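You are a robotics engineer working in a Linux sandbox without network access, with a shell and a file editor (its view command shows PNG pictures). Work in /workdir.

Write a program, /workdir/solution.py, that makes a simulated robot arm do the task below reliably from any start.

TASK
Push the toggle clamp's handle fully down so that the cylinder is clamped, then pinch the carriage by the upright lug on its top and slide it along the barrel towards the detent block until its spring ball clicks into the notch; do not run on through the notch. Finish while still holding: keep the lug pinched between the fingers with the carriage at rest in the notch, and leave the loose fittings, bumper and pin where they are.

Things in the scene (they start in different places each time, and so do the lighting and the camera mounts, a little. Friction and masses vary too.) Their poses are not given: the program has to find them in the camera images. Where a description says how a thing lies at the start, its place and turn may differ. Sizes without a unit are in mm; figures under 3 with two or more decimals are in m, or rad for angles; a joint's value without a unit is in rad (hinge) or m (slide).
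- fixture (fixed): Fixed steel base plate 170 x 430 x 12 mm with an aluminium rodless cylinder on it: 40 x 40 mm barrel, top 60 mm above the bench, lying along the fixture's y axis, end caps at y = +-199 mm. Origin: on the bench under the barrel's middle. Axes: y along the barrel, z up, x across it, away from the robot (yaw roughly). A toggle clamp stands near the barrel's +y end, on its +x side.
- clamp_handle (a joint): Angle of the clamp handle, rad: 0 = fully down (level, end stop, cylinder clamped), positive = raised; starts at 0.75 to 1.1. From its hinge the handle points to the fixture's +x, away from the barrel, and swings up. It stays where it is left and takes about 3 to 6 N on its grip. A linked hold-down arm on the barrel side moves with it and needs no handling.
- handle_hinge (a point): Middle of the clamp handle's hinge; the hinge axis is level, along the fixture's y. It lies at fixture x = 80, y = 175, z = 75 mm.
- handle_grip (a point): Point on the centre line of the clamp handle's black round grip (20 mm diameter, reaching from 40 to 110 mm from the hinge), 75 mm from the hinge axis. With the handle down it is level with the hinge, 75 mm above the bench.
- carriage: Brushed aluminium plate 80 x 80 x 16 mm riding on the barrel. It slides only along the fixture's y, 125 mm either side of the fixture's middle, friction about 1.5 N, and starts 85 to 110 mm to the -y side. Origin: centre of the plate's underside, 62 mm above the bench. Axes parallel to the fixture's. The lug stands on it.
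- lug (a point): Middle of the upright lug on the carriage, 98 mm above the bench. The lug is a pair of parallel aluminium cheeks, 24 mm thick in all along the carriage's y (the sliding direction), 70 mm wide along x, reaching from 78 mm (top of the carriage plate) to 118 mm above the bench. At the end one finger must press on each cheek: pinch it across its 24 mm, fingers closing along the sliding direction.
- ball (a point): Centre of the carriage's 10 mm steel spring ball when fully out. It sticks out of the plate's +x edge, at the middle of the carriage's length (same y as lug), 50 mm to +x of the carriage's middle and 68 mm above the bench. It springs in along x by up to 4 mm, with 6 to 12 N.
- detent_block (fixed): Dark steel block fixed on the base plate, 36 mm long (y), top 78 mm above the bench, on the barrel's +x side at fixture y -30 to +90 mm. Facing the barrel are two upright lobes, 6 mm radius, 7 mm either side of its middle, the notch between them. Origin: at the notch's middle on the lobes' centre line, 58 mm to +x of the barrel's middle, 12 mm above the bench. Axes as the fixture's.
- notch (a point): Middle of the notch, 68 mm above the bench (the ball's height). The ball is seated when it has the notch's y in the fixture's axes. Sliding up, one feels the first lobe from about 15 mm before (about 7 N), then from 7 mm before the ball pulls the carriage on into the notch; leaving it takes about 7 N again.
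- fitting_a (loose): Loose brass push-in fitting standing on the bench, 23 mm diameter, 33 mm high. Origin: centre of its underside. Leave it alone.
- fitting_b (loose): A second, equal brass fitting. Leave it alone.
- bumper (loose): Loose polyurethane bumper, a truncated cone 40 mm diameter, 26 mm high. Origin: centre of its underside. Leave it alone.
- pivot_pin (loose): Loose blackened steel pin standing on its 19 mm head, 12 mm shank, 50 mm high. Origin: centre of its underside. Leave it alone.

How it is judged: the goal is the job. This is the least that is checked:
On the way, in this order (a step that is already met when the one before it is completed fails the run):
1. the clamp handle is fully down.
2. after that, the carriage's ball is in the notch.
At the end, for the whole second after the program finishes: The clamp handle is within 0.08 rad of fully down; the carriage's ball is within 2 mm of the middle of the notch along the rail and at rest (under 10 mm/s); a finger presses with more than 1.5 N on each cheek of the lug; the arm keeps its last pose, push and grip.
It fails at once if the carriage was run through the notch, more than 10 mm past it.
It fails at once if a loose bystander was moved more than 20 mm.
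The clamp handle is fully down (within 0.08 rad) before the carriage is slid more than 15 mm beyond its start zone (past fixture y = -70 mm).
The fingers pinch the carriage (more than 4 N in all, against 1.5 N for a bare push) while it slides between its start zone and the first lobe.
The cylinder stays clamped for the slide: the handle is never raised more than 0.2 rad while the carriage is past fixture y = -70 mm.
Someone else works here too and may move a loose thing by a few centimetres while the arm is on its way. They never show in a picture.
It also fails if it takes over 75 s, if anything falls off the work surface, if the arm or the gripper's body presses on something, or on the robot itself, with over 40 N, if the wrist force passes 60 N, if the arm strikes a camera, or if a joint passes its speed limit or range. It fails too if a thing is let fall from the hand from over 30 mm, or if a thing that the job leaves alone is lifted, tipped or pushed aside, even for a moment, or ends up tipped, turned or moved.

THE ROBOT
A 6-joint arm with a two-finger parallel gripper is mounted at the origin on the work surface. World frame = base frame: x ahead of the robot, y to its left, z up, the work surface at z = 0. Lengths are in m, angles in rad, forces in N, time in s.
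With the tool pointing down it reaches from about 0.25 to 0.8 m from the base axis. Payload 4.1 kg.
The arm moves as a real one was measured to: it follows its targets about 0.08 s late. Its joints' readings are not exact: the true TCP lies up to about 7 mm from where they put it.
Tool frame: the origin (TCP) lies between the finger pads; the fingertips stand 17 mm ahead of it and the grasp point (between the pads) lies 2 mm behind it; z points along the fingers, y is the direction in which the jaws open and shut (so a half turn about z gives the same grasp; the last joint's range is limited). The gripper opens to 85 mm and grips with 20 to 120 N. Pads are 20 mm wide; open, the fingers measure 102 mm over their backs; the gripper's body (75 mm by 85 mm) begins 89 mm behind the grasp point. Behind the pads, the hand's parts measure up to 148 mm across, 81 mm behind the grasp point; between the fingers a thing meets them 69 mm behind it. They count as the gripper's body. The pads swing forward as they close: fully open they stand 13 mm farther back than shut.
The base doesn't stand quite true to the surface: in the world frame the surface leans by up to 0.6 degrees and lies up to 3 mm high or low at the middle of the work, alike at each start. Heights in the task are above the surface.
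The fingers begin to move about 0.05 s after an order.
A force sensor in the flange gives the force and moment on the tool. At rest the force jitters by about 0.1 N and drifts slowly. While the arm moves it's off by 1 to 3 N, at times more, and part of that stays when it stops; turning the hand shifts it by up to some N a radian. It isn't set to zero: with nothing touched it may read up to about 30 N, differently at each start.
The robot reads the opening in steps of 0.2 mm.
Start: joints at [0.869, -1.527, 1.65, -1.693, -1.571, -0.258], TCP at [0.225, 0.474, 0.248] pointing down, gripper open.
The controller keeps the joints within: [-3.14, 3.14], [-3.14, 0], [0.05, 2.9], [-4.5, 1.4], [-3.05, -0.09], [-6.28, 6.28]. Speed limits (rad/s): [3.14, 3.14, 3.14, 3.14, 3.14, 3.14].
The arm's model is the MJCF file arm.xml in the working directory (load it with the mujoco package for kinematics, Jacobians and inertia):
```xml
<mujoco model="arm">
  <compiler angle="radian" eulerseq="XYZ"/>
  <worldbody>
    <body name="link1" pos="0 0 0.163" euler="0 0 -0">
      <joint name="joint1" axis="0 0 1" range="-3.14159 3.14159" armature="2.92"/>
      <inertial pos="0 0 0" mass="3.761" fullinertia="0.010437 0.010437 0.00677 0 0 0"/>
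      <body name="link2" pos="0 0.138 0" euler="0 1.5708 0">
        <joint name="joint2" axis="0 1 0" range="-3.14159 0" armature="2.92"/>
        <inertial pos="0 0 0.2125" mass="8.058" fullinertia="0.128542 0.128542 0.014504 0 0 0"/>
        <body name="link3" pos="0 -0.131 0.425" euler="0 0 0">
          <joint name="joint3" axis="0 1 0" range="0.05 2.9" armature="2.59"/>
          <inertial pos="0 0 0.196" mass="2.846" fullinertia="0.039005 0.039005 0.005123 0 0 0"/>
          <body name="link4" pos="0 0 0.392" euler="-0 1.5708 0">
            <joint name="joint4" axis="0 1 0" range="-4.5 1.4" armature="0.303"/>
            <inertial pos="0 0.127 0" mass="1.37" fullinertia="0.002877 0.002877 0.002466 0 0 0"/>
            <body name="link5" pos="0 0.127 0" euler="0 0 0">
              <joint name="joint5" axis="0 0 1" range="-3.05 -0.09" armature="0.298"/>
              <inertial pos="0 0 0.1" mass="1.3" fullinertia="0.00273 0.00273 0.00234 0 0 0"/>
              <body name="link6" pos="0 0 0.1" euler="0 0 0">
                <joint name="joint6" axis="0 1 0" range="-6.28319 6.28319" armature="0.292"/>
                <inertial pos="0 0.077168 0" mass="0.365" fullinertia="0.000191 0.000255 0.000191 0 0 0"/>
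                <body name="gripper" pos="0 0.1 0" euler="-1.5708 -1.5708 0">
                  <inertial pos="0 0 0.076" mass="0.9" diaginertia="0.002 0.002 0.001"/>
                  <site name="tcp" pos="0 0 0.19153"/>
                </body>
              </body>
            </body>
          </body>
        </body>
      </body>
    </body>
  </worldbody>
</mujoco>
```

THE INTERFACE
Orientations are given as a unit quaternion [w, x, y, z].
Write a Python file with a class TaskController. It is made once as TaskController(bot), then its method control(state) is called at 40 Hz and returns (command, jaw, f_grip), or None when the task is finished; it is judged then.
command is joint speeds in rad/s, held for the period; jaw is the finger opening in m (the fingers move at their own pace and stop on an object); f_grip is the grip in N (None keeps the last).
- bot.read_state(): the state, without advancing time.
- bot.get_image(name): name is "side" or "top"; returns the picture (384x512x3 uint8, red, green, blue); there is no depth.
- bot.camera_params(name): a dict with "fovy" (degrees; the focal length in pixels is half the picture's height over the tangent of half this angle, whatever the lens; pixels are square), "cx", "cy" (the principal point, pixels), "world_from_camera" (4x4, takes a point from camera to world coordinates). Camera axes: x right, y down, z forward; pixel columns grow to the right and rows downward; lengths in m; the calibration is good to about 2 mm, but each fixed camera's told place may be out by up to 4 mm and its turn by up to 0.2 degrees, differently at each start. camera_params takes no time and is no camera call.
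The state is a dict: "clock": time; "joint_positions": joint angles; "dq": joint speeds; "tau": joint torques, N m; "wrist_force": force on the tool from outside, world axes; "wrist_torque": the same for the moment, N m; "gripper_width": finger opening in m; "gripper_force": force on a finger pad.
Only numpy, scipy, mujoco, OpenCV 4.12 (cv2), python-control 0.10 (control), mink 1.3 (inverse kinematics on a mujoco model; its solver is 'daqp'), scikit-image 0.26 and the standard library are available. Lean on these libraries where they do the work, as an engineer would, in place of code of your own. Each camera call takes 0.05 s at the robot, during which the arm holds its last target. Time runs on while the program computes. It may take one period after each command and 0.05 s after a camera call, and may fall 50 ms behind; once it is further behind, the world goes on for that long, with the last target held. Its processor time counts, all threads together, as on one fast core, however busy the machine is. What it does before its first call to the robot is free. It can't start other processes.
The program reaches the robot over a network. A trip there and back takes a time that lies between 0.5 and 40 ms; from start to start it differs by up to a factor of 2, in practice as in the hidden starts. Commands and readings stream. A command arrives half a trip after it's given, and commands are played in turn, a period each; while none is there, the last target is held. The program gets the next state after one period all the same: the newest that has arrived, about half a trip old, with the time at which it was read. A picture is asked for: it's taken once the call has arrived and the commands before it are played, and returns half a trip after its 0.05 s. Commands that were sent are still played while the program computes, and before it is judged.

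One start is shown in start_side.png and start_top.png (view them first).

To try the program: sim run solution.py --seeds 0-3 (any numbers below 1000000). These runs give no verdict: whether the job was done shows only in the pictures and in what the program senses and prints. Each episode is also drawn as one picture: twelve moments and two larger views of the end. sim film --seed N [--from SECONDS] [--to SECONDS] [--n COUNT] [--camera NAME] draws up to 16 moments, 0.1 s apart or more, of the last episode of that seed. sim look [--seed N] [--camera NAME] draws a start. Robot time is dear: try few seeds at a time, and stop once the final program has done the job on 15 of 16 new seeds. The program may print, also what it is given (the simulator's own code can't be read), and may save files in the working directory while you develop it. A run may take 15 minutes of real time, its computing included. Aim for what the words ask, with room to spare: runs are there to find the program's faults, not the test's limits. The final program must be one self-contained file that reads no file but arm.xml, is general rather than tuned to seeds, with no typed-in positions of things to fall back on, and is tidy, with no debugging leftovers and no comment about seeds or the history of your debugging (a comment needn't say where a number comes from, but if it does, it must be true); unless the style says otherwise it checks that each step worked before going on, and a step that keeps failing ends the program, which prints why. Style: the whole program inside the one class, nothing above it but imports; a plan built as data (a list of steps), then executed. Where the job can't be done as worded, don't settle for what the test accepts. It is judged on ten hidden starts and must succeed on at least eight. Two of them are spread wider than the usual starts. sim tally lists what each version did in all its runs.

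View /workdir/start_side.png

View /workdir/start_top.png

```bash
cd /workdir; ls -la; cat arm.xml | head -50; sim --help; sim run --help; sim look --help; nproc
```

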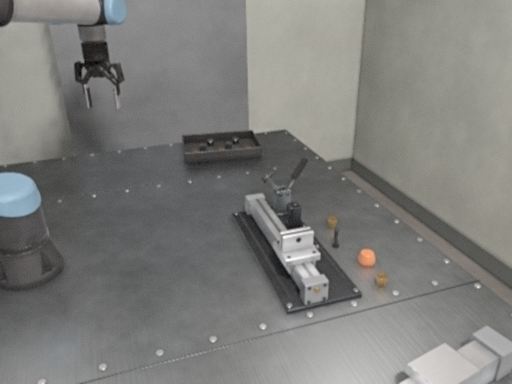

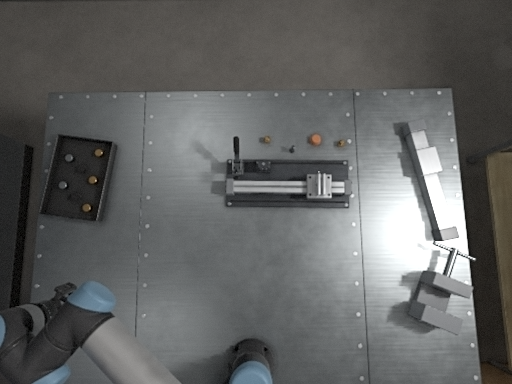

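```text
total 488
drwxr-xr-x  3 agent agent   4096 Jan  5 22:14 .
drwxr-xr-x 23 root  root    4096 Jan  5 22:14 ..
-rw-r--r--  1 agent agent   1909 Jan  1  1970 arm.xml
drwxr-xr-x  2 agent agent   4096 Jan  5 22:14 pics
-rw-r--r--  1 agent agent 241390 Jan  1  1970 start_side.png
-rw-r--r--  1 agent agent 241527 Jan  1  1970 start_top.png
<mujoco model="arm">
  <compiler angle="radian" eulerseq="XYZ"/>
  <worldbody>
    <body name="link1" pos="0 0 0.163" euler="0 0 -0">
      <joint name="joint1" axis="0 0 1" range="-3.14159 3.14159" armature="2.92"/>
      <inertial pos="0 0 0" mass="3.761" fullinertia="0.010437 0.010437 0.00677 0 0 0"/>
      <body name="link2" pos="0 0.138 0" euler="0 1.5708 0">
        <joint name="joint2" axis="0 1 0" range="-3.14159 0" armature="2.92"/>
        <inertial pos="0 0 0.2125" mass="8.058" fullinertia="0.128542 0.128542 0.014504 0 0 0"/>
        <body name="link3" pos="0 -0.131 0.425" euler="0 0 0">
          <joint name="joint3" axis="0 1 0" range="0.05 2.9" armature="2.59"/>
          <inertial pos="0 0 0.196" mass="2.846" fullinertia="0.039005 0.039005 0.005123 0 0 0"/>
          <body name="link4" pos="0 0 0.392" euler="-0 1.5708 0">
            <joint name="joint4" axis="0 1 0" range="-4.5 1.4" armature="0.303"/>
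            <inertial pos="0 0.127 0" mass="1.37" fullinertia="0.002877 0.002877 0.002466 0 0 0"/>
            <body name="link5" pos="0 0.127 0" euler="0 0 0">
              <joint name="joint5" axis="0 0 1" range="-3.05 -0.09" armature="0.298"/>
              <inertial pos="0 0 0.1" mass="1.3" fullinertia="0.00273 0.00273 0.00234 0 0 0"/>
              <body name="link6" pos="0 0 0.1" euler="0 0 0">
                <joint name="joint6" axis="0 1 0" range="-6.28319 6.28319" armature="0.292"/>
                <inertial pos="0 0.077168 0" mass="0.365" fullinertia="0.000191 0.000255 0.000191 0 0 0"/>
                <body name="gripper" pos="0 0.1 0" euler="-1.5708 -1.5708 0">
                  <inertial pos="0 0 0.076" mass="0.9" diaginertia="0.002 0.002 0.001"/>
                  <site name="tcp" pos="0 0 0.19153"/>
                </body>
              </body>
            </body>
          </body>
        </body>
      </body>
    </body>
  </worldbody>
</mujoco>usage: sim [-h] {run,look,film,tally} ...

positional arguments:
  {run,look,film,tally}

options:
  -h, --help            show this help message and exit
usage: sim run [-h] [--seeds SEEDS] [--film] program

positional arguments:
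  program

options:
  -h, --help     show this help message and exit
  --seeds SEEDS
  --film
usage: sim look [-h] [--seed SEED] [--camera CAMERA]

options:
  -h, --help       show this help message and exit
  --seed SEED
  --camera CAMERA
4
```

```bash
cd /workdir; mkdir -p dev data; cat > dev/grab.py <<'E'
import numpy as np, pickle, time, os
class TaskController:
    def __init__(s,bot):
        s.bot=bot
        d={n:(bot.get_image(n),bot.camera_params(n)) for n in('top','side')}
        d['top2']=bot.get_image('top')
        d['state']=bot.read_state()
        print(d['top'][1],d['side'][1],d['state'], os.getcwd())
        pickle.dump(d,open('data/g_%d.pkl'%(int(d['top'][0].sum())),'wb'))
        print('saved',int(d['top'][0].sum()))
    def control(s,st): return None
E
sim run dev/grab.py --seeds 0-3; ls data pics; sim look --seed 5; sim tally
```

```text
seed 0: ran (1.49 s)
  peaks (forces smoothed over 0.04 s; joint_speed as a share of its limit): {'wrist_N': 0.02, 'joint_speed': 0.0}
  printed:
    {'fovy': 57.38592803926874, 'cx': 252.85186941571064, 'cy': 186.85142886982695, 'world_from_camera': array([[-0.00589416, -0.98789134,  0.15503536,  0.39257792],
           [-0.9999786 ,  0.00626286,  0.00188979, -0.02498946],
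           [-0.00283787, -0.15502091, -0.98790711,  1.2343613 ],
           [ 0.        ,  0.        ,  0.        ,  1.        ]])} {'fovy': 45.65268050222095, 'cx': 254.4608569250367, 'cy': 196.1900197809526, 'world_from_camera': array([[ 0.93999123, -0.13413504,  0.31372644,  0.21535851],
           [-0.34106193, -0.39541298,  0.85283371, -0.99647692],
           [ 0.00965662, -0.90865635, -0.41743309,  0.58413521],
           [ 0.        ,  0.        ,  0.        ,  1.        ]])} {'clock': 0.1833, 'joint_positions': array([ 0.86892 , -1.527084,  1.649592, -1.693212, -1.5708  , -0.258084]), 'dq': array([ 0.0007631 ,  0.00043468,  0.00077704, -0.00168962,  0.00060311,
           -0.00044653]), 'tau': array([ 2.19343699e-02, -2.53375321e+01, -2.29439257e+01, -2.52672572e+00,
           -4.87836835e-02, -5.34817738e-02]), 'wrist_force': array([  3.81146107,   6.66946569, -10.8849471 ]), 'wrist_torque': array([ 0.15342247, -0.22219598, -0.07772961]), 'gripper_force': 0.0, 'gripper_width': 0.08549} /workdir
    saved 60407466
seed 1: ran (1.47 s)
  peaks (forces smoothed over 0.04 s; joint_speed as a share of its limit): {'wrist_N': 0.02, 'joint_speed': 0.0}
  printed:
    {'fovy': 57.38592803926874, 'cx': 252.85186941571064, 'cy': 186.85142886982695, 'world_from_camera': array([[-0.01999416, -0.98633871,  0.16351204,  0.37751307],
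           [-0.99977161,  0.02095888,  0.00417683, -0.01528092],
           [-0.0075468 , -0.16339119, -0.9865325 ,  1.25703417],
           [ 0.        ,  0.        ,  0.        ,  1.        ]])} {'fovy': 45.65268050222095, 'cx': 254.4608569250367, 'cy': 196.1900197809526, 'world_from_camera': array([[ 0.9349909 , -0.17284903,  0.30970185,  0.2148491 ],
           [-0.35382009, -0.39409731,  0.84823266, -0.98200851],
           [-0.02456352, -0.90266856, -0.42963486,  0.59838228],
           [ 0.        ,  0.        ,  0.        ,  1.        ]])} {'clock': 0.175, 'joint_positions': array([ 0.86892 , -1.52712 ,  1.649592, -1.693212, -1.5708  , -0.258108]), 'dq': array([ 4.72813350e-05,  1.60970063e-04, -7.86417890e-04,  3.77051611e-04,
            8.40259916e-05,  6.78592889e-04]), 'tau': array([ 4.72373528e-02, -2.53821166e+01, -2.28875028e+01, -2.51315372e+00,
           -2.42784264e-02, -2.48480767e-02]), 'wrist_force': array([ 0.84813258, -6.75102071, -3.06054159]), 'wrist_torque': array([-0.07004908,  0.02790792, -0.0990467 ]), 'gripper_force': 0.0, 'gripper_width': 0.08549} /workdir
    saved 66303796
seed 2: ran (1.48 s)
  peaks (forces smoothed over 0.04 s; joint_speed as a share of its limit): {'wrist_N': 0.02, 'joint_speed': 0.0}
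  printed:
    {'fovy': 57.38592803926874, 'cx': 252.85186941571064, 'cy': 186.85142886982695, 'world_from_camera': array([[ 0.01473806, -0.98729917,  0.15818707,  0.38718472],
           [-0.99962861, -0.01817542, -0.02030502,  0.00261581],
           [ 0.02292225, -0.15782906, -0.98720036,  1.26020905],
           [ 0.        ,  0.        ,  0.        ,  1.        ]])} {'fovy': 45.65268050222095, 'cx': 254.4608569250367, 'cy': 196.1900197809526, 'world_from_camera': array([[ 0.93410994, -0.1510211 ,  0.32346753,  0.21053866],
           [-0.35681878, -0.4226719 ,  0.83308392, -0.97941237],
           [ 0.01090738, -0.89361127, -0.44870919,  0.6197918 ],
           [ 0.        ,  0.        ,  0.        ,  1.        ]])} {'clock': 0.1833, 'joint_positions': array([ 0.86892 , -1.52712 ,  1.649604, -1.6932  , -1.570776, -0.258096]), 'dq': array([ 0.00073633,  0.00053316,  0.00064352, -0.00143351,  0.00044769,
           -0.00049847]), 'tau': array([ 1.10387271e-02, -2.53856548e+01, -2.29241659e+01, -2.49022016e+00,
            1.06572249e-02, -7.00685434e-03]), 'wrist_force': array([-0.42186844, -2.44149116, -9.2697363 ]), 'wrist_torque': array([ 0.10411818,  0.11870478, -0.03235596]), 'gripper_force': 0.0, 'gripper_width': 0.08549} /workdir
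    saved 57117863
seed 3: ran (1.49 s)
  peaks (forces smoothed over 0.04 s; joint_speed as a share of its limit): {'wrist_N': 0.02, 'joint_speed': 0.0}
  printed:
    {'fovy': 57.38592803926874, 'cx': 252.85186941571064, 'cy': 186.85142886982695, 'world_from_camera': array([[ 0.02318853, -0.99138087,  0.12894289,  0.4004453 ],
           [-0.99964496, -0.0212997 ,  0.01600848, -0.01431322],
           [-0.01312405, -0.12926832, -0.9915228 ,  1.2614788 ],
           [ 0.        ,  0.        ,  0.        ,  1.        ]])} {'fovy': 45.65268050222095, 'cx': 254.4608569250367, 'cy': 196.1900197809526, 'world_from_camera': array([[ 0.93557895, -0.13890222,  0.3246509 ,  0.1949499 ],
           [-0.35297726, -0.39378984,  0.84872647, -0.9745388 ],
           [ 0.00995424, -0.908645  , -0.4174508 ,  0.5839638 ],
           [ 0.        ,  0.        ,  0.        ,  1.        ]])} {'clock': 0.1833, 'joint_positions': array([ 0.868896, -1.527084,  1.649616, -1.693224, -1.570776, -0.258096]), 'dq': array([ 0.00074926,  0.0001009 ,  0.00157054, -0.00183636,  0.00038757,
           -0.0005479 ]), 'tau': array([ 1.67891726e-02, -2.53904884e+01, -2.29651486e+01, -2.51592502e+00,
            1.27959015e-03, -9.86369322e-03]), 'wrist_force': array([ 3.30167153, -0.06499239,  0.8628064 ]), 'wrist_torque': array([ 0.00362226, -0.04562864, -0.02330778]), 'gripper_force': 0.0, 'gripper_width': 0.08549} /workdir
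    saved 56957444
4 run
data:
g_56957444.pkl
g_57117863.pkl
g_60407466.pkl
g_66303796.pkl

pics:
picture: /workdir/pics/look_1.png
version 1, dev/grab.py: 4 runs, on seeds 0-3; peak wrist force 0 N, highest fall 0 mm, largest shift of a thing to be left alone 0 mm
The program as it stands hasn't run.
```

```bash
cd /workdir; cd data; mv g_60407466.pkl s0.pkl; mv g_66303796.pkl s1.pkl; mv g_57117863.pkl s2.pkl; mv g_56957444.pkl s3.pkl; cd ..; cat > dev/v.py <<'E'
import pickle,cv2,numpy as np
T=[];S=[]
for i in range(4):
    d=pickle.load(open(f'data/s{i}.pkl','rb'))
    T.append(cv2.resize(d['top'][0][110:240,180:390],None,fx=4,fy=4,interpolation=cv2.INTER_CUBIC))
    S.append(cv2.resize(d['side'][0][130:330,200:410],None,fx=4,fy=4,interpolation=cv2.INTER_CUBIC))
for n,A in(('t',T),('s',S)):
    cv2.imwrite(f'dev/{n}.png',np.vstack([np.hstack(A[:2]),np.hstack(A[2:])])[...,::-1])
E
python dev/v.py; python -c "
import cv2;print(cv2.imread('pics/look_1.png').shape)"
```

View /workdir/dev/t.png

View /workdir/dev/s.png

View /workdir/pics/look_1.png

```text
(384, 512, 3)
```

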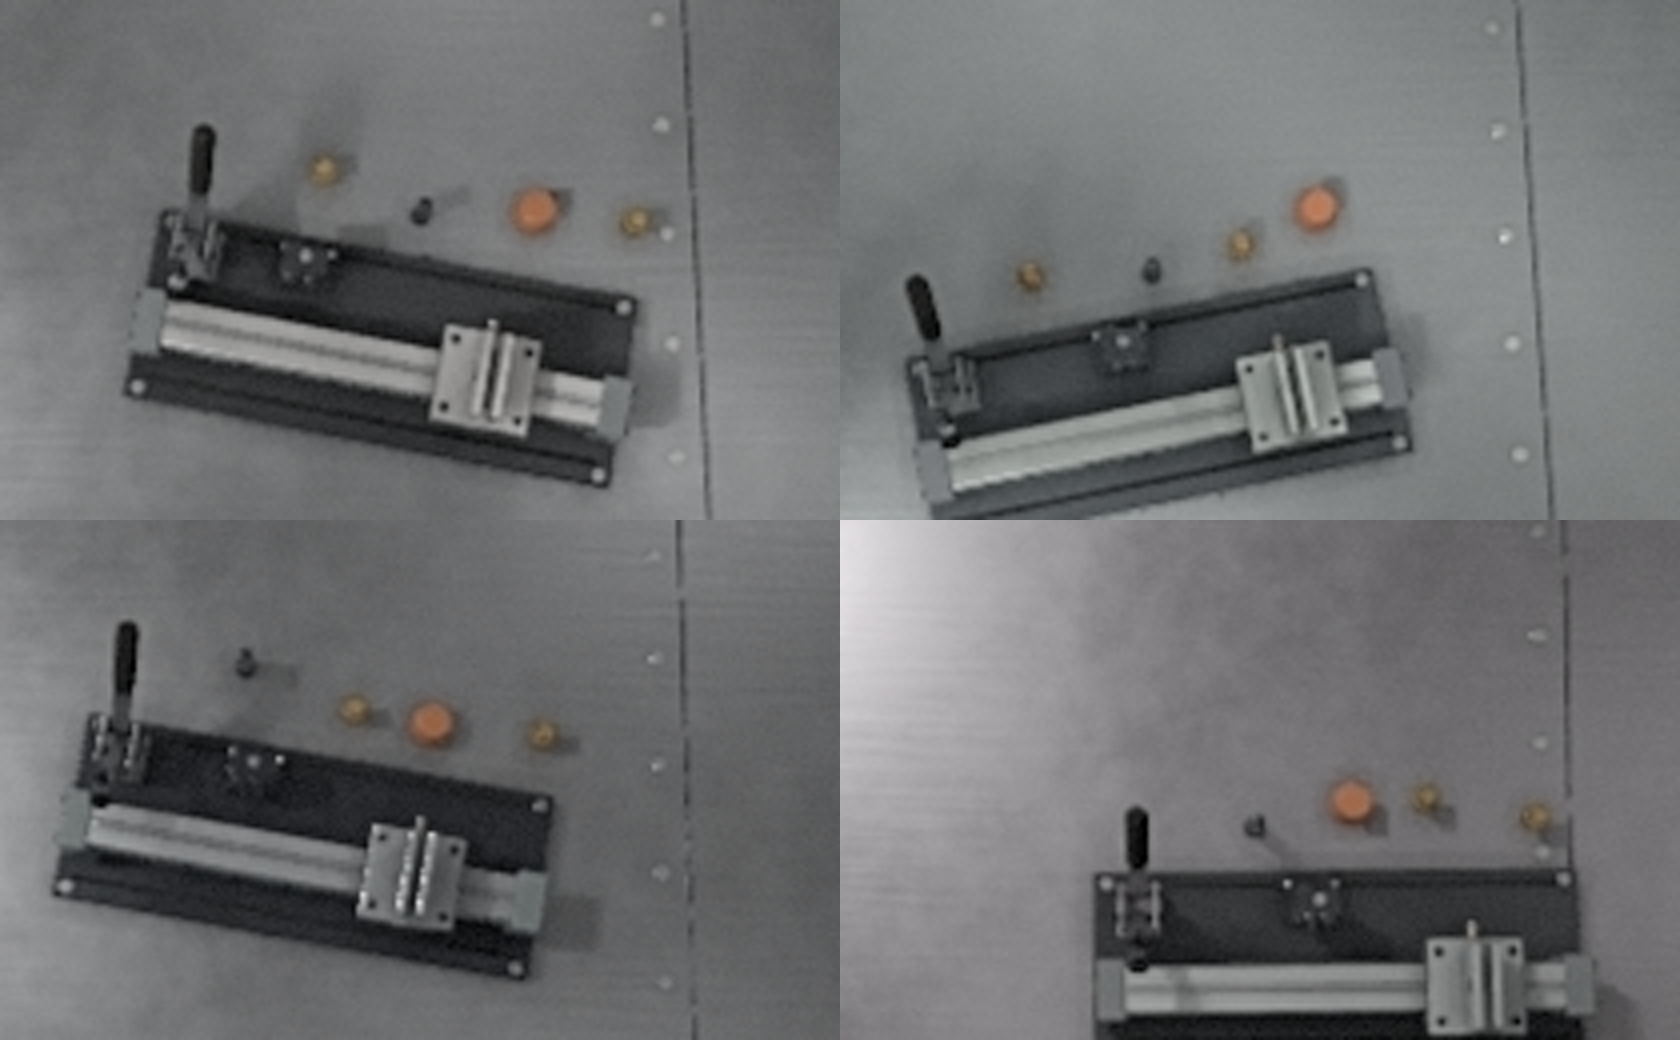

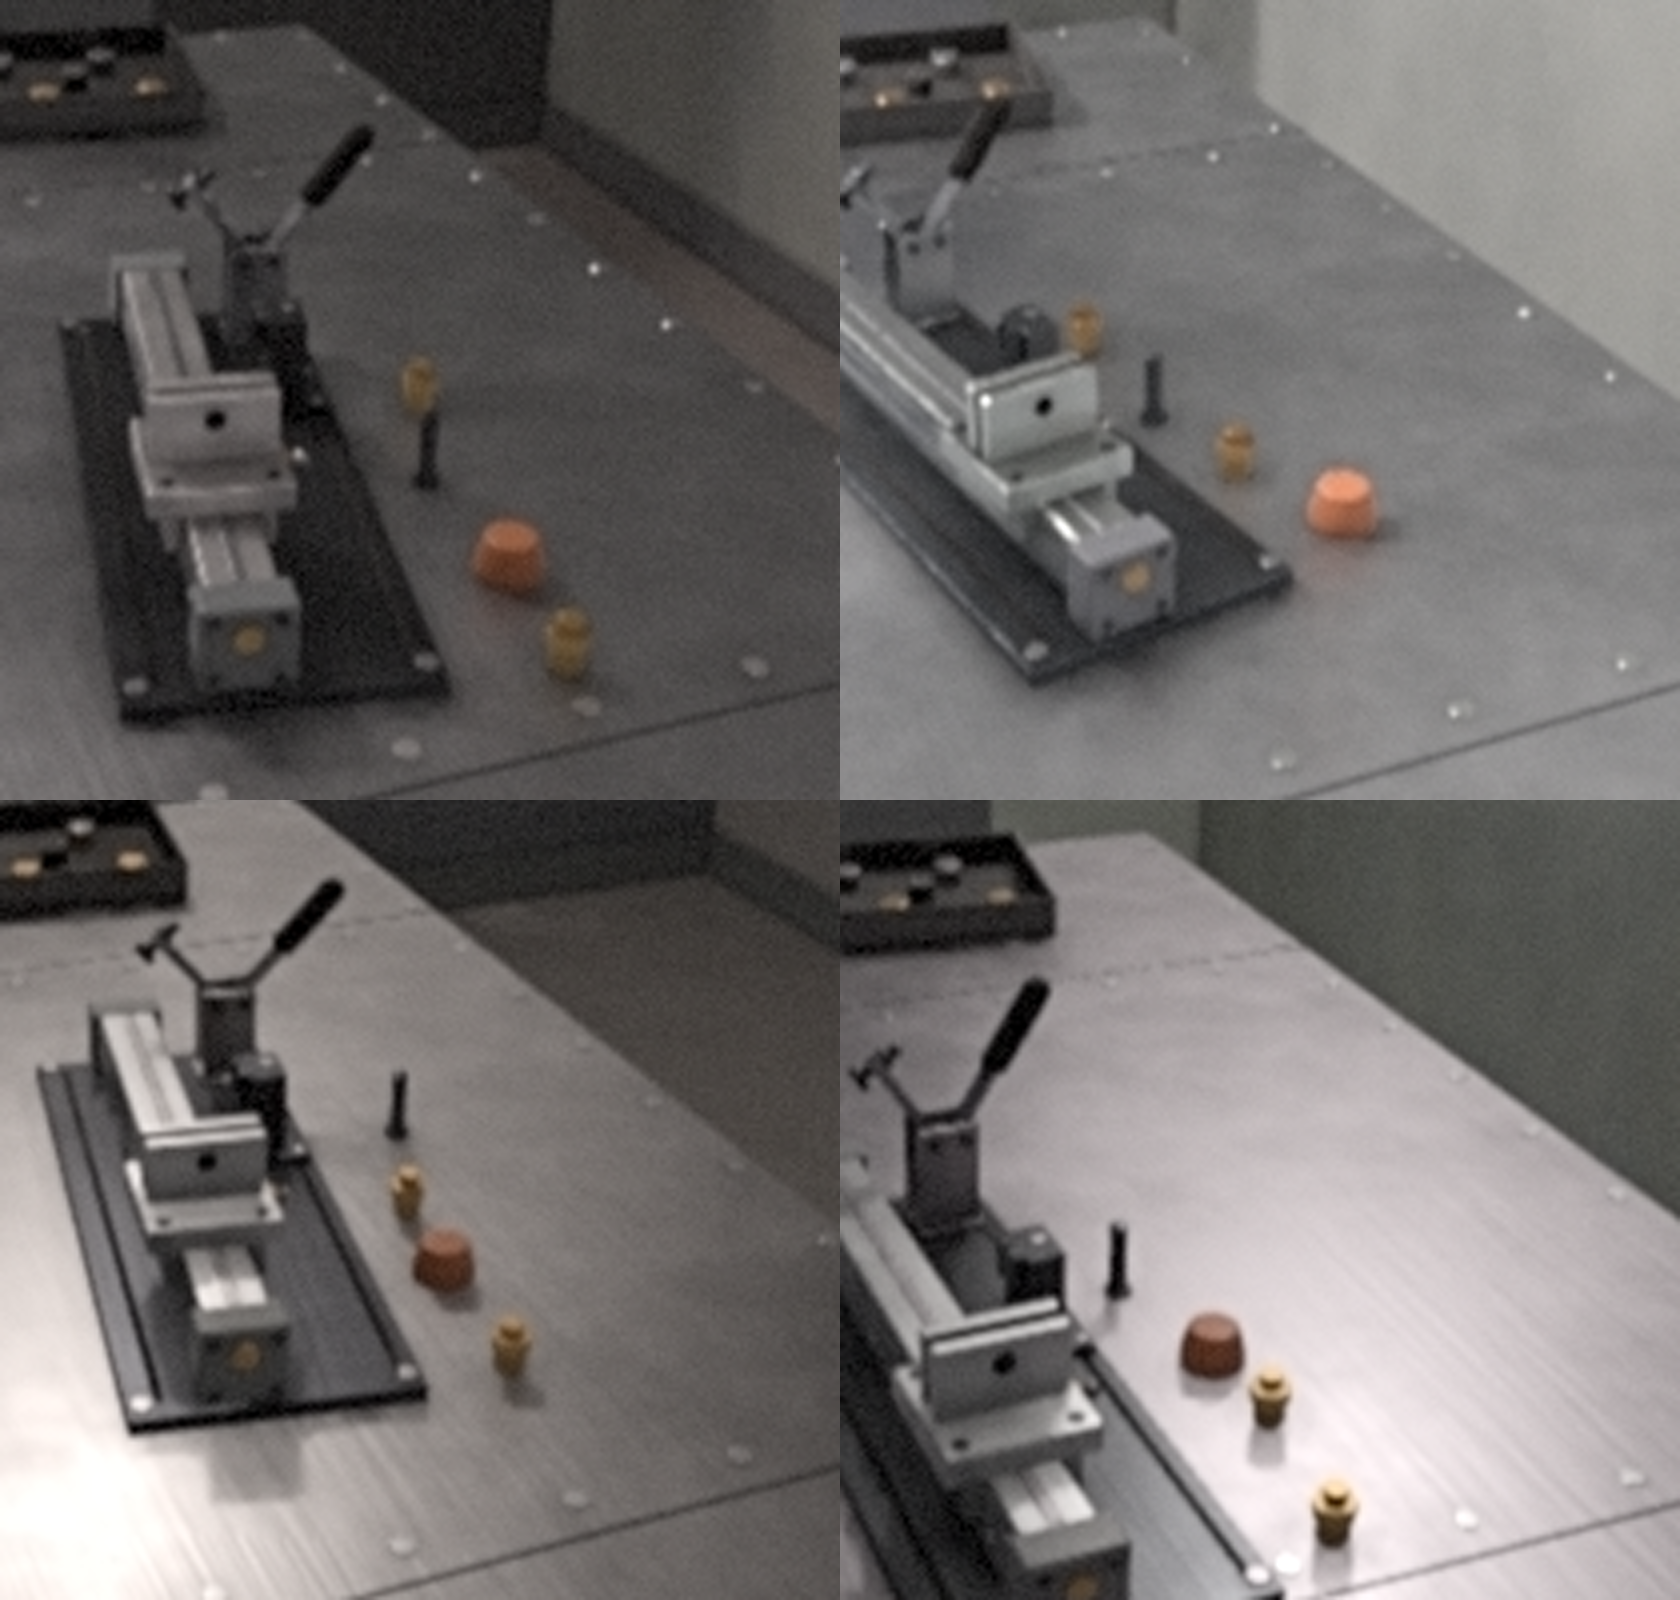

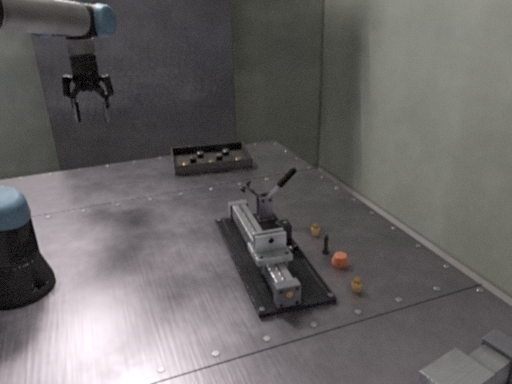

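```bash
cd /workdir; cat > dev/r.py <<'E'
import pickle,cv2,numpy as np
from scipy.ndimage import map_coordinates, gaussian_filter
from scipy.optimize import least_squares, minimize
def proj(c,P):
    T=c['world_from_camera'];p=(P-T[:3,3])@T[:3,:3];f=192/np.tan(np.radians(c['fovy'])/2)
    return p[...,:2]/p[...,2:]*f+[c['cx'],c['cy']]
def back(c,uv,z):
    T=c['world_from_camera'];f=192/np.tan(np.radians(c['fovy'])/2)
    d=T[:3,:3]@np.r_[(np.array(uv)-[c['cx'],c['cy']])/f,1];return T[:3,3]+d*(z-T[2,3])/d[2]
ends=[((163,322),(603,403)),((952-840,470),(1375-840,380)),((88,822-520),(515,900-520)),((1125-840,988-520),(1565-840,986-520))]
out=[]
for i in range(4):
    d=pickle.load(open(f'data/s{i}.pkl','rb'));im,c=d['top']
    print('noise',(im.astype(float)-d['top2']).std()/1.41)
    im=(im.astype(np.float32)+d['top2'])/2
    a,b=[back(c,((u+.5)/4-.5+180,(v+.5)/4-.5+110),.06) for u,v in ends[i]]
    o=(a+b)/2;ey=(a-b)/np.linalg.norm(a-b);ex=np.cross(ey,[0,0,1]);print(o,np.linalg.norm(a-b),np.degrees(np.arctan2(ex[1],ex[0])))
    row=[]
    for z in(.012,.078):
        X,Y=np.meshgrid(np.arange(.2,-.1,-.0006),np.arange(.25,-.25,-.0006),indexing='ij')
        P=o+X[...,None]*ex+Y[...,None]*ey;P[...,2]=z
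        uv=proj(c,P).astype(np.float32);r=cv2.remap(im,uv[...,0],uv[...,1],cv2.INTER_CUBIC)
        r=(255*(np.clip(r,0,255)/255)**.7).astype(np.uint8)
        for x in np.arange(-.1,.2,.02): cv2.line(r,(0,int((.2-x)/.0006)),(12,int((.2-x)/.0006)),(255,0,0));cv2.putText(r,'%d'%round(x*1000),(14,int((.2-x)/.0006)+4),0,.35,(255,0,0))
        row.append(r)
    out.append(np.hstack(row))
    # seam straightness
    g=gaussian_filter(im.mean(2),(2,.6));h=gaussian_filter(g,(0,2.5))-g
    for lo,hi in((120,165),(335,385)):
        v=np.arange(105,300 if lo<200 else 375);u=lo+h[v,lo:hi].argmax(1)
        u=u+.5*(h[v,u-1]-h[v,u+1])/(h[v,u-1]-2*h[v,u]+h[v,u+1])
        f=350.8;x=(u-c['cx'])/f;y=(v-c['cy'])/f
        def res(p):
            s=1-p[2]*(x*x+y*y);return (x*s-p[0]-p[1]*y*s)*f/s
        r=least_squares(res,[np.median(x),0,0],loss='cauchy',f_scale=.4);print('  k',r.x,np.median(abs(r.fun)))
cv2.imwrite('dev/t.png',np.vstack(out)[...,::-1])
E
python dev/r.py
```

View /workdir/dev/t.png

```text
noise 1.7794025334261714
[ 0.5308928  -0.09741352  0.06      ] 0.376062013626087 -10.871206690722564
  k [-0.32840457 -0.04689824  0.00205809] 0.13068033602624252
  k [0.28881742 0.04957125 0.00101018] 0.12205193754023969
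noise 1.606896275228997
[ 0.47515707 -0.03503656  0.06      ] 0.3690292010252556 10.823786676267055
  k [-0.31576535 -0.03109319  0.00335485] 0.1346285434977289
  k [0.28777567 0.06847366 0.01607783] 0.12072967844612713
noise 1.8694955976691374
[ 0.55160928 -0.02973591  0.06      ] 0.37475631867196174 -9.422820583417943
  k [-0.32432328 -0.0654884  -0.0011458 ] 0.12180384376863895
  k [ 0.28162843  0.02988077 -0.01414417] 0.13300146825395603
noise 1.8341791292802725
[ 0.42516776 -0.17781593  0.06      ] 0.37306736648285566 1.5750184005857328
  k [-0.29616709 -0.06163714 -0.00137913] 0.14661468131270117
  k [ 0.3110715   0.01711788 -0.00734557] 0.1479740988413818
```

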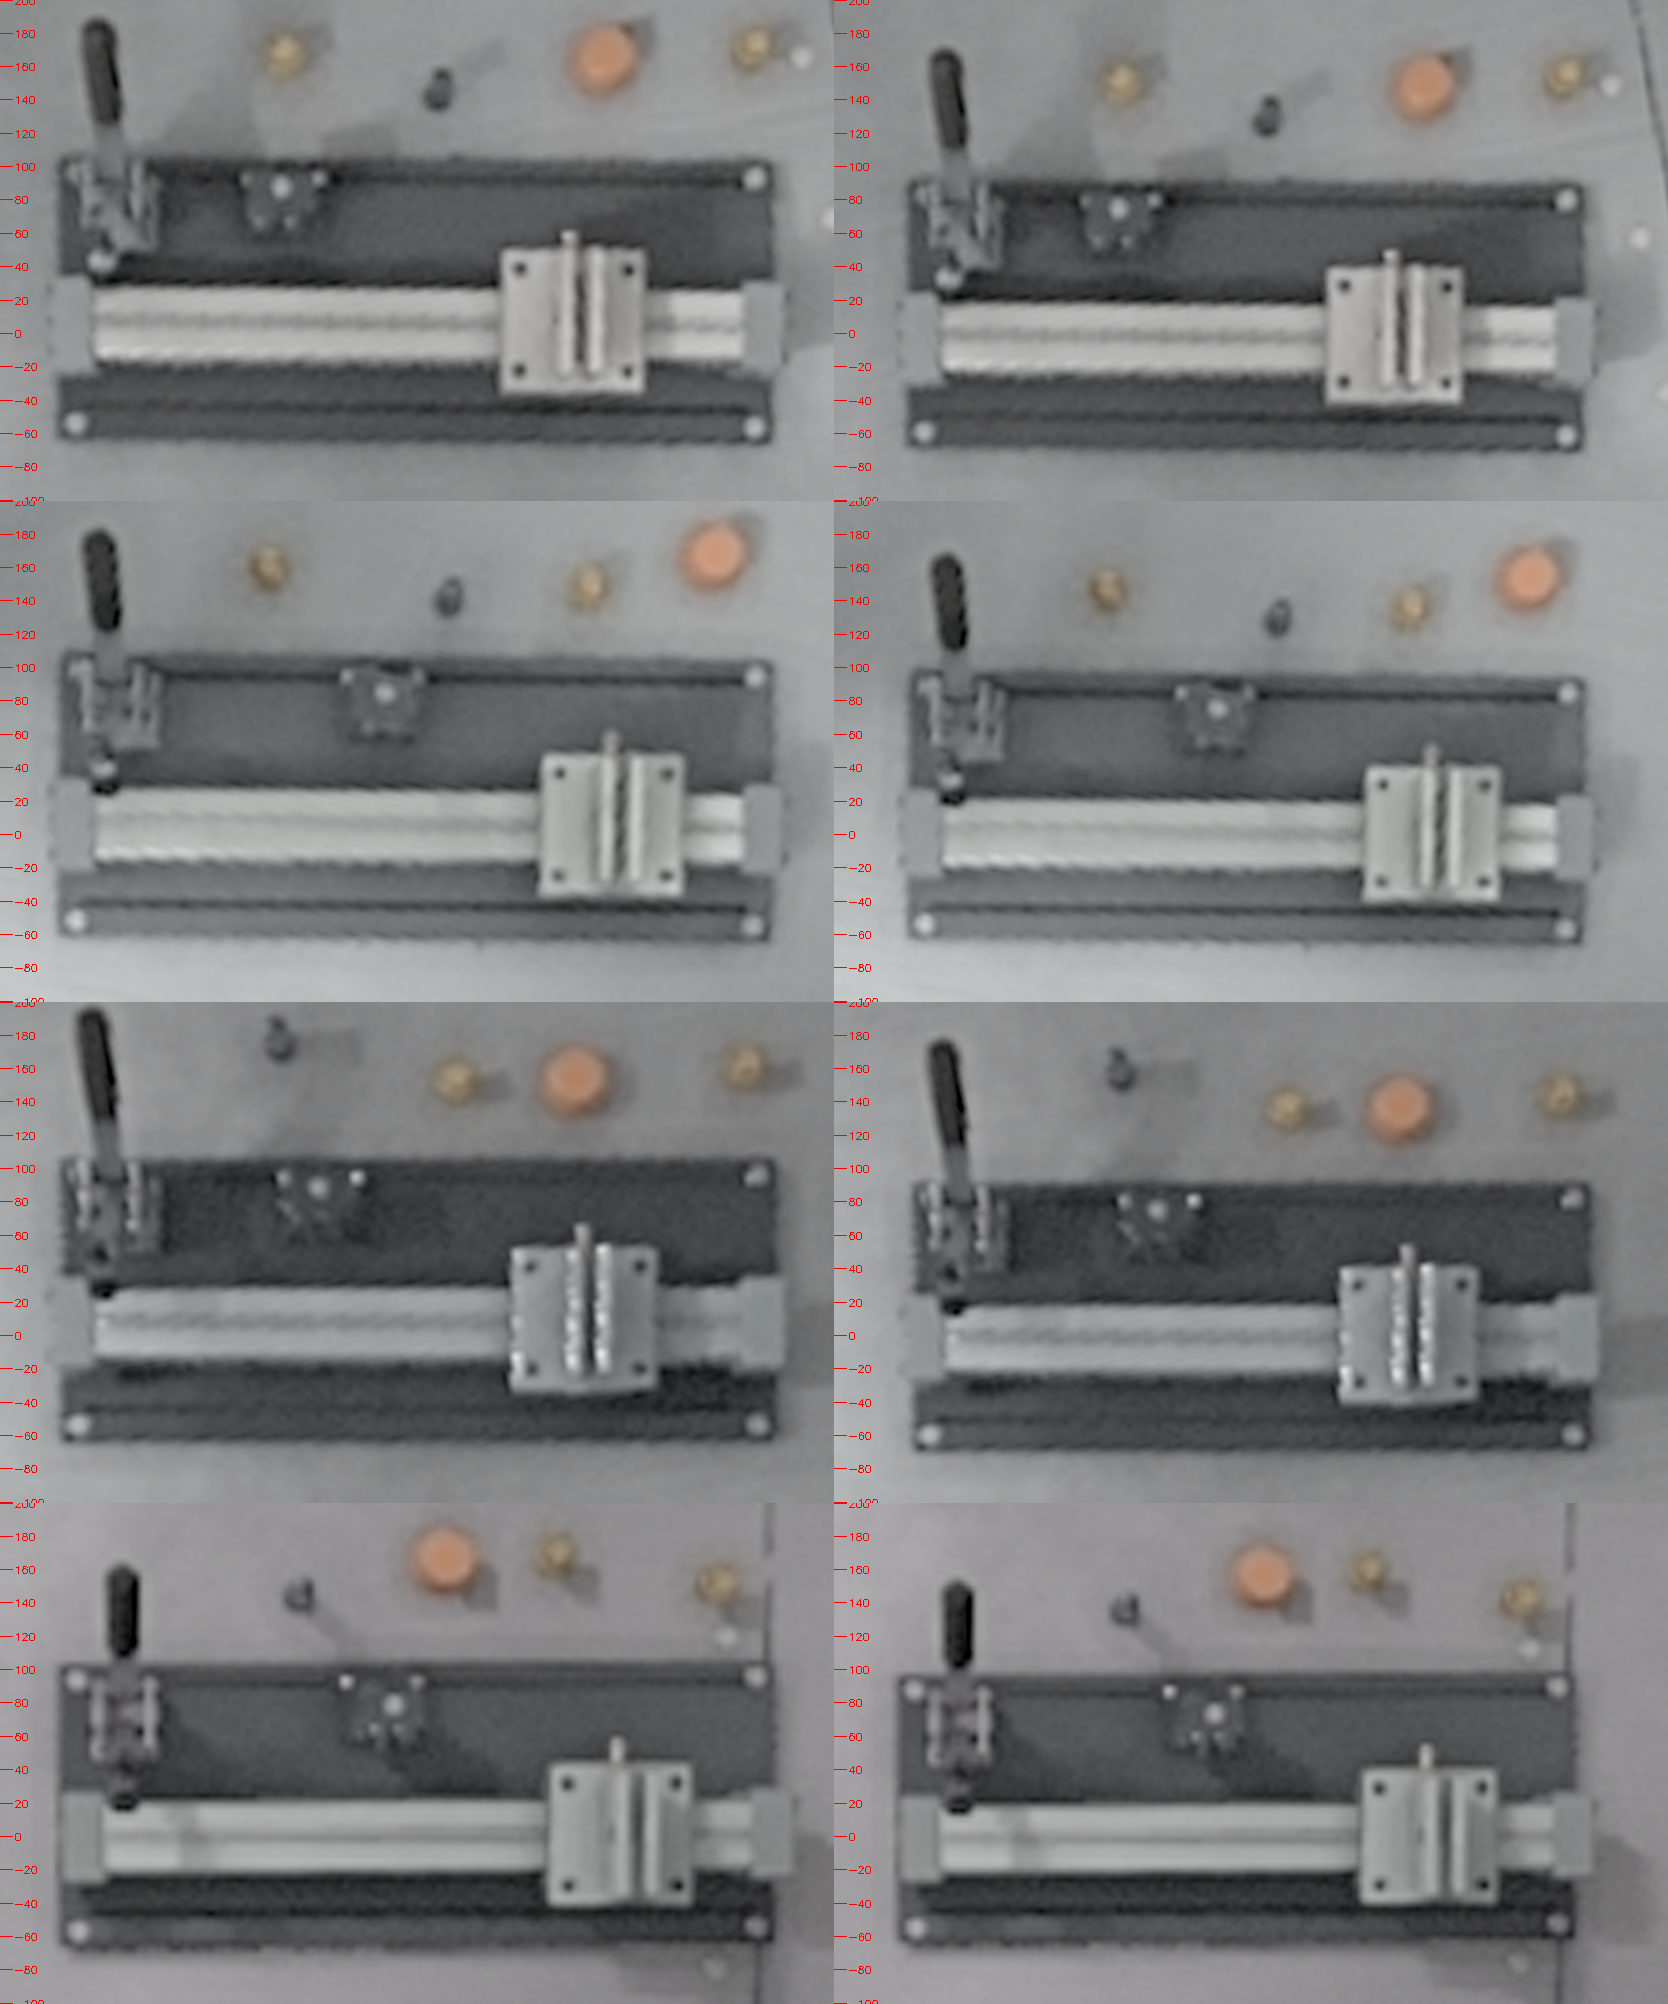

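```bash
cd /workdir; cat > solution.py <<'E'
from collections import deque

import cv2
import mujoco
import numpy as np
from scipy.ndimage import gaussian_filter, map_coordinates
from scipy.optimize import minimize
from scipy.spatial.transform import Rotation


class TaskController:
    """Closes the toggle clamp, then slides the carriage by its lug into the detent notch.

    The cameras place things to a few millimetres; the handle's end stop and the notch are
    found by touch. Positions and forces are in the fixture's frame (m, N) unless named
    otherwise. Each step of the plan is a generator that yields one command per period.
    """

    class StepFailed(Exception):
        """A step did not have the effect it should have had."""

    DT = 0.025
    TIME_LIMIT = 72.0
    FORCE_LIMIT = 40.0
    JOINT_SPEED_LIMIT = 1.5
    X, Y, Z = np.eye(3)

    # Fixture
    PLATE_X = (-0.065, 0.105)
    PLATE_HALF_LENGTH = 0.215
    PLATE_TOP = 0.012
    PLATE_BOLTS = np.array([[-0.055, -0.203, 0.014], [-0.055, 0.203, 0.014], [0.095, -0.203, 0.014]])
    BARREL_HALF_WIDTH = 0.020
    BARREL_TOP = 0.060
    CARRIAGE_HALF_SIZE = 0.040
    CARRIAGE_TOP = 0.078
    DETENT_BOLTS = np.array([[0.074, 0.0, 0.080], [0.092, -0.022, 0.020], [0.092, 0.022, 0.020]])
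    HINGE = np.array([0.080, 0.175, 0.075])
    GRIP_RADIUS = 0.010
    LUG_THICKNESS = 0.024

    # Pushing the handle
    FINGERTIP = 0.017
    PAD_HALF_WIDTH = 0.010
    PUSH_JAW = 0.012  # the round grip nests between the slightly parted fingertips
    PUSH_RADIUS = 0.085
    STOP_FORCE = 16.0

    # Sliding the carriage
    OPEN_JAW = 0.070
    PINCH_HEIGHT = 0.108
    PINCH_FORCE = 50.0

    def __init__(self, bot):
        self.bot = bot
        self.model = mujoco.MjModel.from_xml_path("arm.xml")
        self.data = mujoco.MjData(self.model)
        self.state = bot.read_state()
        self.q_target = np.array(self.state["joint_positions"], float)
        self.jaw = self.OPEN_JAW
        self.readings = deque([np.array(self.state["wrist_force"])], maxlen=12)
        self.force_zero = self.readings[0]
        self.origin, self.axes = np.zeros(3), np.eye(3)
        self.handle_angle = self.carriage_y = self.notch_y = None
        self.push_offset = 0.0
        self.height_error = 0.0

        # (name, action, attempts, recovery between attempts)
        self.plan = [
            ("find the fixture", self.survey, 3, self.settle),
            ("push the handle down", self.push_handle, 3, self.lift),
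            ("pinch the lug", self.pinch_lug, 2, self.let_go),
            ("slide into the notch", self.slide_to_notch, 1, None),
        ]
        self.commands = self.execute(self.plan)

    def control(self, state):
        self.state = state
        self.readings.append(np.array(state["wrist_force"]))
        if state["clock"] > self.TIME_LIMIT:
            print("Giving up: out of time.")
            return None
        return next(self.commands, None)

    def execute(self, plan):
        for name, action, attempts, recovery in plan:
            for attempt in range(1, attempts + 1):
                try:
                    if attempt > 1:
                        yield from recovery()
                    result = yield from action()
                    print(f"{name}: {result}")
                    break
                except self.StepFailed as failure:
                    print(f"{name}: attempt {attempt} of {attempts} failed: {failure}")
            else:
                print(f"Giving up: could not {name}.")
                return
        print("Done.")

    # ---------------------------------------------------------------- steps

    def survey(self):
        yield from self.settle()
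        top, side = self.look("top"), self.look("side")
        self.find_fixture(top)
        self.carriage_y = self.find_carriage(top)
        self.notch_y = self.find_detent(top)
        self.handle_angle = self.find_handle([top, side])
        return (f"handle at {self.handle_angle:.2f} rad, carriage at {1e3 * self.carriage_y:.0f} mm, "
                f"notch at {1e3 * self.notch_y:.0f} mm")

    def push_point(self, angle):
        """TCP position at which the fingertips' outer edge touches the grip at this handle angle."""
        along = np.array([np.cos(angle), 0.0, np.sin(angle)])
        contact = self.HINGE + self.PUSH_RADIUS * along + self.GRIP_RADIUS * np.cross(along, self.Y)
        return contact + [-self.PAD_HALF_WIDTH, self.push_offset, self.FINGERTIP]

    def push_handle(self):
        self.jaw = self.PUSH_JAW
        angle = self.handle_angle + 0.25
        start = self.push_point(angle)
        yield from self.move_to([start[0], start[1], 0.24], 0.25)
        yield from self.move_to(start, 0.08)
        yield from self.tare()

        level = self.push_point(0.0)[2]
        speed = 0.0
        while self.force()[2] < self.STOP_FORCE:
            height = self.target()[2] - level
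            if height < -0.018:
                raise self.StepFailed("no end stop")
            speed = min(speed + 0.1 * self.DT, np.interp(height, [0.010, 0.030], [0.004, 0.030]))
            angle -= speed * self.DT / self.PUSH_RADIUS
            yield self.command(self.push_point(angle))
        yield from self.wait(0.5)
        self.height_error = self.tcp()[2] - level
        yield from self.lift()
        return f"end stop {self.height_error} seen {self.find_handle([self.look('side')])}"

    def pinch_lug(self):
        self.jaw = self.OPEN_JAW
        yield from self.move_to([0.0, self.carriage_y, 0.19], 0.2)
        yield from self.tare()
        yield from self.move_to([0.0, self.carriage_y, self.PINCH_HEIGHT + self.height_error], 0.04)
        yield from self.tare()
        for self.jaw in np.linspace(self.OPEN_JAW, 0.015, 60):
            yield self.comply(0.0)
        self.jaw = 0.0
        for _ in range(30):
            yield self.comply(0.0)
        return f"{self.state['gripper_width']} {self.state['gripper_force']}"

    def slide_to_notch(self):
        speed = 0.0
        while self.target()[1] < self.notch_y + 0.003:
            left = self.notch_y - self.target()[1]
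            speed = min(speed + 0.05 * self.DT, np.interp(left, [0.030, 0.045], [0.005, 0.030]))
            yield self.comply(speed)
        yield from self.wait(1)

    def lift(self):
        x, y, z = self.target()
        yield from self.move_to([x, y, max(z, 0.19)], 0.08)

    def let_go(self):
        self.jaw = self.OPEN_JAW
        yield from self.wait(0.8)
        yield from self.lift()

    # ---------------------------------------------------------------- motion and touch

    def kinematics(self, q):
        """Position and rotation matrix of the tool for these joint angles."""
        self.data.qpos[:] = q
        mujoco.mj_kinematics(self.model, self.data)
        site = self.data.site("tcp")
        return (site.xpos - self.origin) @ self.axes, self.axes.T @ site.xmat.reshape(3, 3)

    def tcp(self):
        return self.kinematics(self.state["joint_positions"])[0]

    def target(self):
        return self.kinematics(self.q_target)[0]

    def force(self, samples=2):
        return (np.mean(list(self.readings)[-samples:], axis=0) - self.force_zero) @ self.axes

    def command(self, position, rotation=None):
        """The command that takes the arm's target to a nearby pose within one period."""
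        here, turned = self.kinematics(self.q_target)
        shift = position - here
        force = self.force()
        if np.linalg.norm(force) > self.FORCE_LIMIT and force @ shift < 0:
            raise self.StepFailed(f"the hand is pressing with {np.linalg.norm(force):.0f} N")
        turn = np.zeros(3) if rotation is None else Rotation.from_matrix(rotation @ turned.T).as_rotvec()
        jacobian = np.zeros((6, 6))
        mujoco.mj_comPos(self.model, self.data)
        mujoco.mj_jacSite(self.model, self.data, jacobian[:3], jacobian[3:], self.model.site("tcp").id)
        dq = np.linalg.solve(jacobian, np.r_[self.axes @ shift, self.axes @ turn]) / self.DT
        dq /= max(1.0, np.abs(dq).max() / self.JOINT_SPEED_LIMIT)
        q = self.q_target + dq * self.DT
        if np.any(q < self.model.jnt_range[:, 0] + 0.03) or np.any(q > self.model.jnt_range[:, 1] - 0.03):
            raise self.StepFailed("the pose is out of the arm's reach")
        self.q_target = q
        return dq, self.jaw, self.PINCH_FORCE

    def move_to(self, goal, mean_speed):
        """Minimum-jerk straight move that ends pointing down, with the jaws along the barrel."""
        start, rotation = self.kinematics(self.q_target)
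        side = np.copysign(1.0, rotation[1, 1])
        turn = Rotation.from_matrix(np.diag([-side, side, -1.0]) @ rotation.T).as_rotvec()
        duration = max(0.4, np.linalg.norm(goal - start) / mean_speed, np.linalg.norm(turn) / 0.5)
        for t in np.linspace(0.0, 1.0, int(duration / self.DT) + 1)[1:]:
            s = t**3 * (10 - 15 * t + 6 * t**2)
            yield self.command(start + s * (goal - start), Rotation.from_rotvec(s * turn).as_matrix() @ rotation)

    def comply(self, speed):
        """Command a speed along the rail while giving way to forces across it."""
        force = self.force()
        velocity = np.clip(1e-4 * (force - np.clip(force, -2.0, 2.0)), -0.003, 0.003)
        velocity[1] = speed
        return self.command(self.target() + velocity * self.DT)

    def wait(self, duration):
        for _ in range(round(duration / self.DT)):
            yield np.zeros(6), self.jaw, self.PINCH_FORCE

    def settle(self):
        yield from self.wait(0.55)

    def tare(self):
        yield from self.settle()
        self.force_zero = np.mean(self.readings, axis=0)

    # ---------------------------------------------------------------- vision

    def look(self, name):
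        """A camera's parameters and its log-brightness picture, in which contrast survives shade."""
        grey = np.mean([self.bot.get_image(name) for _ in range(3)], axis=(0, 3), dtype=np.float32)
        return dict(self.bot.camera_params(name), image=gaussian_filter(np.log(grey + 15.0), 0.6))

    def sample(self, view, points):
        """Log-brightness at the pixels where these fixture points appear."""
        pose, image = np.asarray(view["world_from_camera"]), view["image"]
        focal = image.shape[0] / 2 / np.tan(np.radians(view["fovy"]) / 2)
        x, y, z = np.moveaxis((points @ self.axes.T + self.origin - pose[:3, 3]) @ pose[:3, :3], -1, 0)
        pixels = [view["cy"] + focal * y / z, view["cx"] + focal * x / z]
        return map_coordinates(image, pixels, order=1, mode="nearest")

    def edge_contrast(self, view, start, end, normal):
        """How much brighter an edge is on the side its normal points to."""
        line = np.linspace(start, end, 40)
        return np.mean(self.sample(view, line + 0.003 * normal) - self.sample(view, line - 0.003 * normal))

    def spot_contrast(self, view, centres):
        """How much brighter each bolt-sized spot is than its surroundings."""
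        angles = np.linspace(0, 2 * np.pi, 12, endpoint=False)[:, None]
        ring = 0.008 * (np.cos(angles) * self.X + np.sin(angles) * self.Y)
        return self.sample(view, centres) - self.sample(view, centres[:, None] + ring).mean(axis=1)

    def best(self, what, candidates, score, least):
        scores = [score(candidate) for candidate in candidates]
        if max(scores) < least:
            raise self.StepFailed(f"cannot make out the {what} (score {max(scores):.2f})")
        return candidates[np.argmax(scores)]

    def set_frame(self, x, y, yaw):
        self.origin, self.axes = np.array([x, y, 0.0]), Rotation.from_euler("z", yaw).as_matrix()

    def find_fixture(self, top):
        """Set the fixture's frame: match a bright barrel on a dark plate, then fit edges and bolts."""
        cell = 0.005
        (near, far), end = self.PLATE_X, self.PLATE_HALF_LENGTH
        tx, ty = np.mgrid[near - 0.02:far + 0.021:cell, -end - 0.02:end + 0.021:cell]
        template = -((tx > near) & (tx < far) & (abs(ty) < end)).astype(np.float32)
        template[(abs(tx) < self.BARREL_HALF_WIDTH) & (abs(ty) < end)] = 0.5
        gx, gy = np.mgrid[0.05:1.0:cell, -0.75:0.75:cell]
        grid = np.stack([gx, gy, np.full_like(gx, self.PLATE_TOP)], axis=-1)
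        matches = []
        for yaw in np.radians(np.arange(-42, 43, 3)):
            self.set_frame(0.0, 0.0, yaw)
            scores = cv2.matchTemplate(self.sample(top, grid), template, cv2.TM_CCOEFF_NORMED)
            corner = grid[np.unravel_index(scores.argmax(), scores.shape)]
            x, y, _ = self.axes @ (corner - [tx[0, 0], ty[0, 0], 0.0])
            matches.append((scores.max(), x, y, yaw))
        rough = np.array(self.best("fixture", matches, lambda match: match[0], 0.4)[1:])

        z, w, h = self.PLATE_TOP, self.BARREL_HALF_WIDTH, self.BARREL_TOP
        edges = [([near, -end, z / 2], [near, end, z / 2], -self.X), ([far, -end, z], [far, end, z], self.X)]
        for s in (-1, 1):
            edges.append(([s * w, -0.03, h], [s * w, 0.16, h], -s * self.X))
            edges.append(([near, s * end, z], [-0.03, s * end, z], s * self.Y))
            edges.append(([0.04, s * end, z], [far, s * end, z], s * self.Y))

        def misfit(pose):
            self.set_frame(*pose)
            return -(sum(self.edge_contrast(top, *edge) for edge in edges)
                     + self.spot_contrast(top, self.PLATE_BOLTS).sum())

        simplex = np.vstack([np.zeros(3), np.diag([0.003, 0.003, 0.02])])
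        fits = [minimize(misfit, rough, method="Nelder-Mead",
                         options={"initial_simplex": rough + [0.0, dy, 0.0] + simplex, "xatol": 2e-4, "fatol": 1e-2})
                for dy in (-0.008, 0.0, 0.008)]
        self.set_frame(*self.best("fixture's outline", fits, lambda fit: -fit.fun, 1.0).x)

    def find_carriage(self, top):
        """The carriage's y, from its bright edges beside the barrel and its four dark screw holes."""
        half, z = self.CARRIAGE_HALF_SIZE, self.CARRIAGE_TOP
        corners = [(a, b) for a in (-1, 1) for b in (-1, 1)]

        def score(y):
            holes = np.array([[0.03 * a, y + 0.03 * b, z] for a, b in corners])
            edges = [self.edge_contrast(top, [0.027 * a, y + half * b, z], [0.037 * a, y + half * b, z], -b * self.Y)
                     for a, b in corners]
            return np.mean(edges) - self.spot_contrast(top, holes).mean()

        return self.best("carriage", np.arange(-0.13, -0.06, 0.0005), score, 0.2)

    def find_detent(self, top):
        """The notch's y, from the bright bolts on the detent block's top and foot."""
        def score(y):
            return self.spot_contrast(top, self.DETENT_BOLTS + y * self.Y) @ [0.5, 0.25, 0.25]

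        return self.best("detent block", np.arange(-0.05, 0.11, 0.0005), score, 0.1)

    def find_handle(self, views):
        """The handle's angle: the one at which a dark bar shows, with lighter ground on both sides."""
        def score(angle):
            along = np.array([np.cos(angle), 0.0, np.sin(angle)])
            bar = self.HINGE + np.linspace(0.045, 0.105, 16)[:, None] * along
            total = 0.0
            for view in views:
                eye = (np.asarray(view["world_from_camera"])[:3, 3] - self.origin) @ self.axes
                across = np.cross(along, eye - self.HINGE)
                across *= self.GRIP_RADIUS / np.linalg.norm(across)
                left, *middle, right = (self.sample(view, bar + k * across) for k in (-1.5, -0.5, 0.0, 0.5, 1.5))
                total += np.mean(np.minimum(left, right) - np.mean(middle, axis=0))
            return total / len(views)

        return self.best("handle", np.arange(-0.15, 1.35, 0.01), score, 0.1)
E
cat > dev/p.py <<'E'
import sys,pickle,glob,time,numpy as np
sys.path.insert(0,'.')
from solution import TaskController as T
class B:
    def __init__(s,d):s.d=d
    def read_state(s):return s.d['state']
    def get_image(s,n):return s.d[n][0]
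    def camera_params(s,n):return s.d[n][1]
class U(T):
    def best(s,w,c,sc,l):
        v=np.array([sc(x) for x in c]);i=v.argmax()
        far=v[abs(np.arange(len(v))-i)>16]
        print(' %s %.2f(%.2f)'%(w[:8],v.max(),far.max() if len(far) else v.min()),end='');return super().best(w,c,sc,l)
for f in sorted(glob.glob(sys.argv[1])):
    c=U(B(pickle.load(open(f,'rb'))));t=time.process_time();print(f,end='')
    for _ in c.survey():pass
    print('\n   ',c.origin.round(4),'yaw %.2f h %.2f c %.4f n %.4f t %.2f'%(np.degrees(np.arctan2(c.axes[1,0],c.axes[0,0])),c.handle_angle,c.carriage_y,c.notch_y,time.process_time()-t))
E
python dev/p.py 'data/s*.pkl'
cat > dev/tail.py <<'E'


import pickle
_Base=TaskController
class _Bot:
    def __init__(s,b): s.b=b; s.d={'state':b.read_state(),'later':[]}
    def read_state(s): return s.b.read_state()
    def camera_params(s,n): return s.b.camera_params(n)
    def get_image(s,n):
        im=s.b.get_image(n)
        if n not in s.d: s.d[n]=(im,s.b.camera_params(n))
        s.d['last_'+n]=im
        return im
class TaskController(_Base):
    def __init__(s,bot):
        super().__init__(_Bot(bot)); s.log=[]
    def control(s,st):
        r=super().control(st)
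        g=s.commands.gi_yieldfrom
        s.log.append((g.__name__ if g else '',np.r_[st['clock'],s.tcp(),s.target(),s.force(1),st['gripper_width'],st['gripper_force'],st['wrist_torque']@s.axes]))
        if r is None:
            d=s.bot.d; d.update(log=s.log,notch=s.notch_y,car=s.carriage_y,origin=s.origin,axes=s.axes)
            k=int(d['top'][0].sum())%100000; pickle.dump(d,open('data/r_%d.pkl'%k,'wb')); print('log',k,s.origin.round(3),'yaw %.1f'%np.degrees(np.arctan2(s.axes[1,0],s.axes[0,0])))
        return r
E
python -c "import matplotlib; print(matplotlib.__version__)"
```

```text
data/s0.pkl fixture 0.80(0.30) fixture' 5.61(5.60) carriage 1.05(0.28) detent b 0.52(0.14) handle 0.92(0.21)
    [ 0.5309 -0.0964  0.    ] yaw -11.19 h 0.93 c -0.0875 n 0.0790 t 0.50
data/s1.pkl fixture 0.75(0.18) fixture' 4.33(4.33) carriage 0.94(0.19) detent b 0.38(0.11) handle 0.70(0.24)
    [ 0.4767 -0.0337  0.    ] yaw 10.38 h 0.78 c -0.1100 n 0.0205 t 0.53
data/s2.pkl fixture 0.79(0.39) fixture' 5.37(3.01) carriage 1.05(0.33) detent b 0.58(0.17) handle 1.37(0.25)
    [ 0.5523 -0.0309  0.    ] yaw -9.51 h 0.92 c -0.0940 n 0.0570 t 0.49
data/s3.pkl fixture 0.76(0.14) fixture' 5.64(3.17) carriage 1.04(0.27) detent b 0.51(0.12) handle 1.49(0.33)
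    [ 0.4245 -0.1777  0.    ] yaw 1.92 h 1.00 c -0.1070 n 0.0220 t 0.48
3.11.2
```

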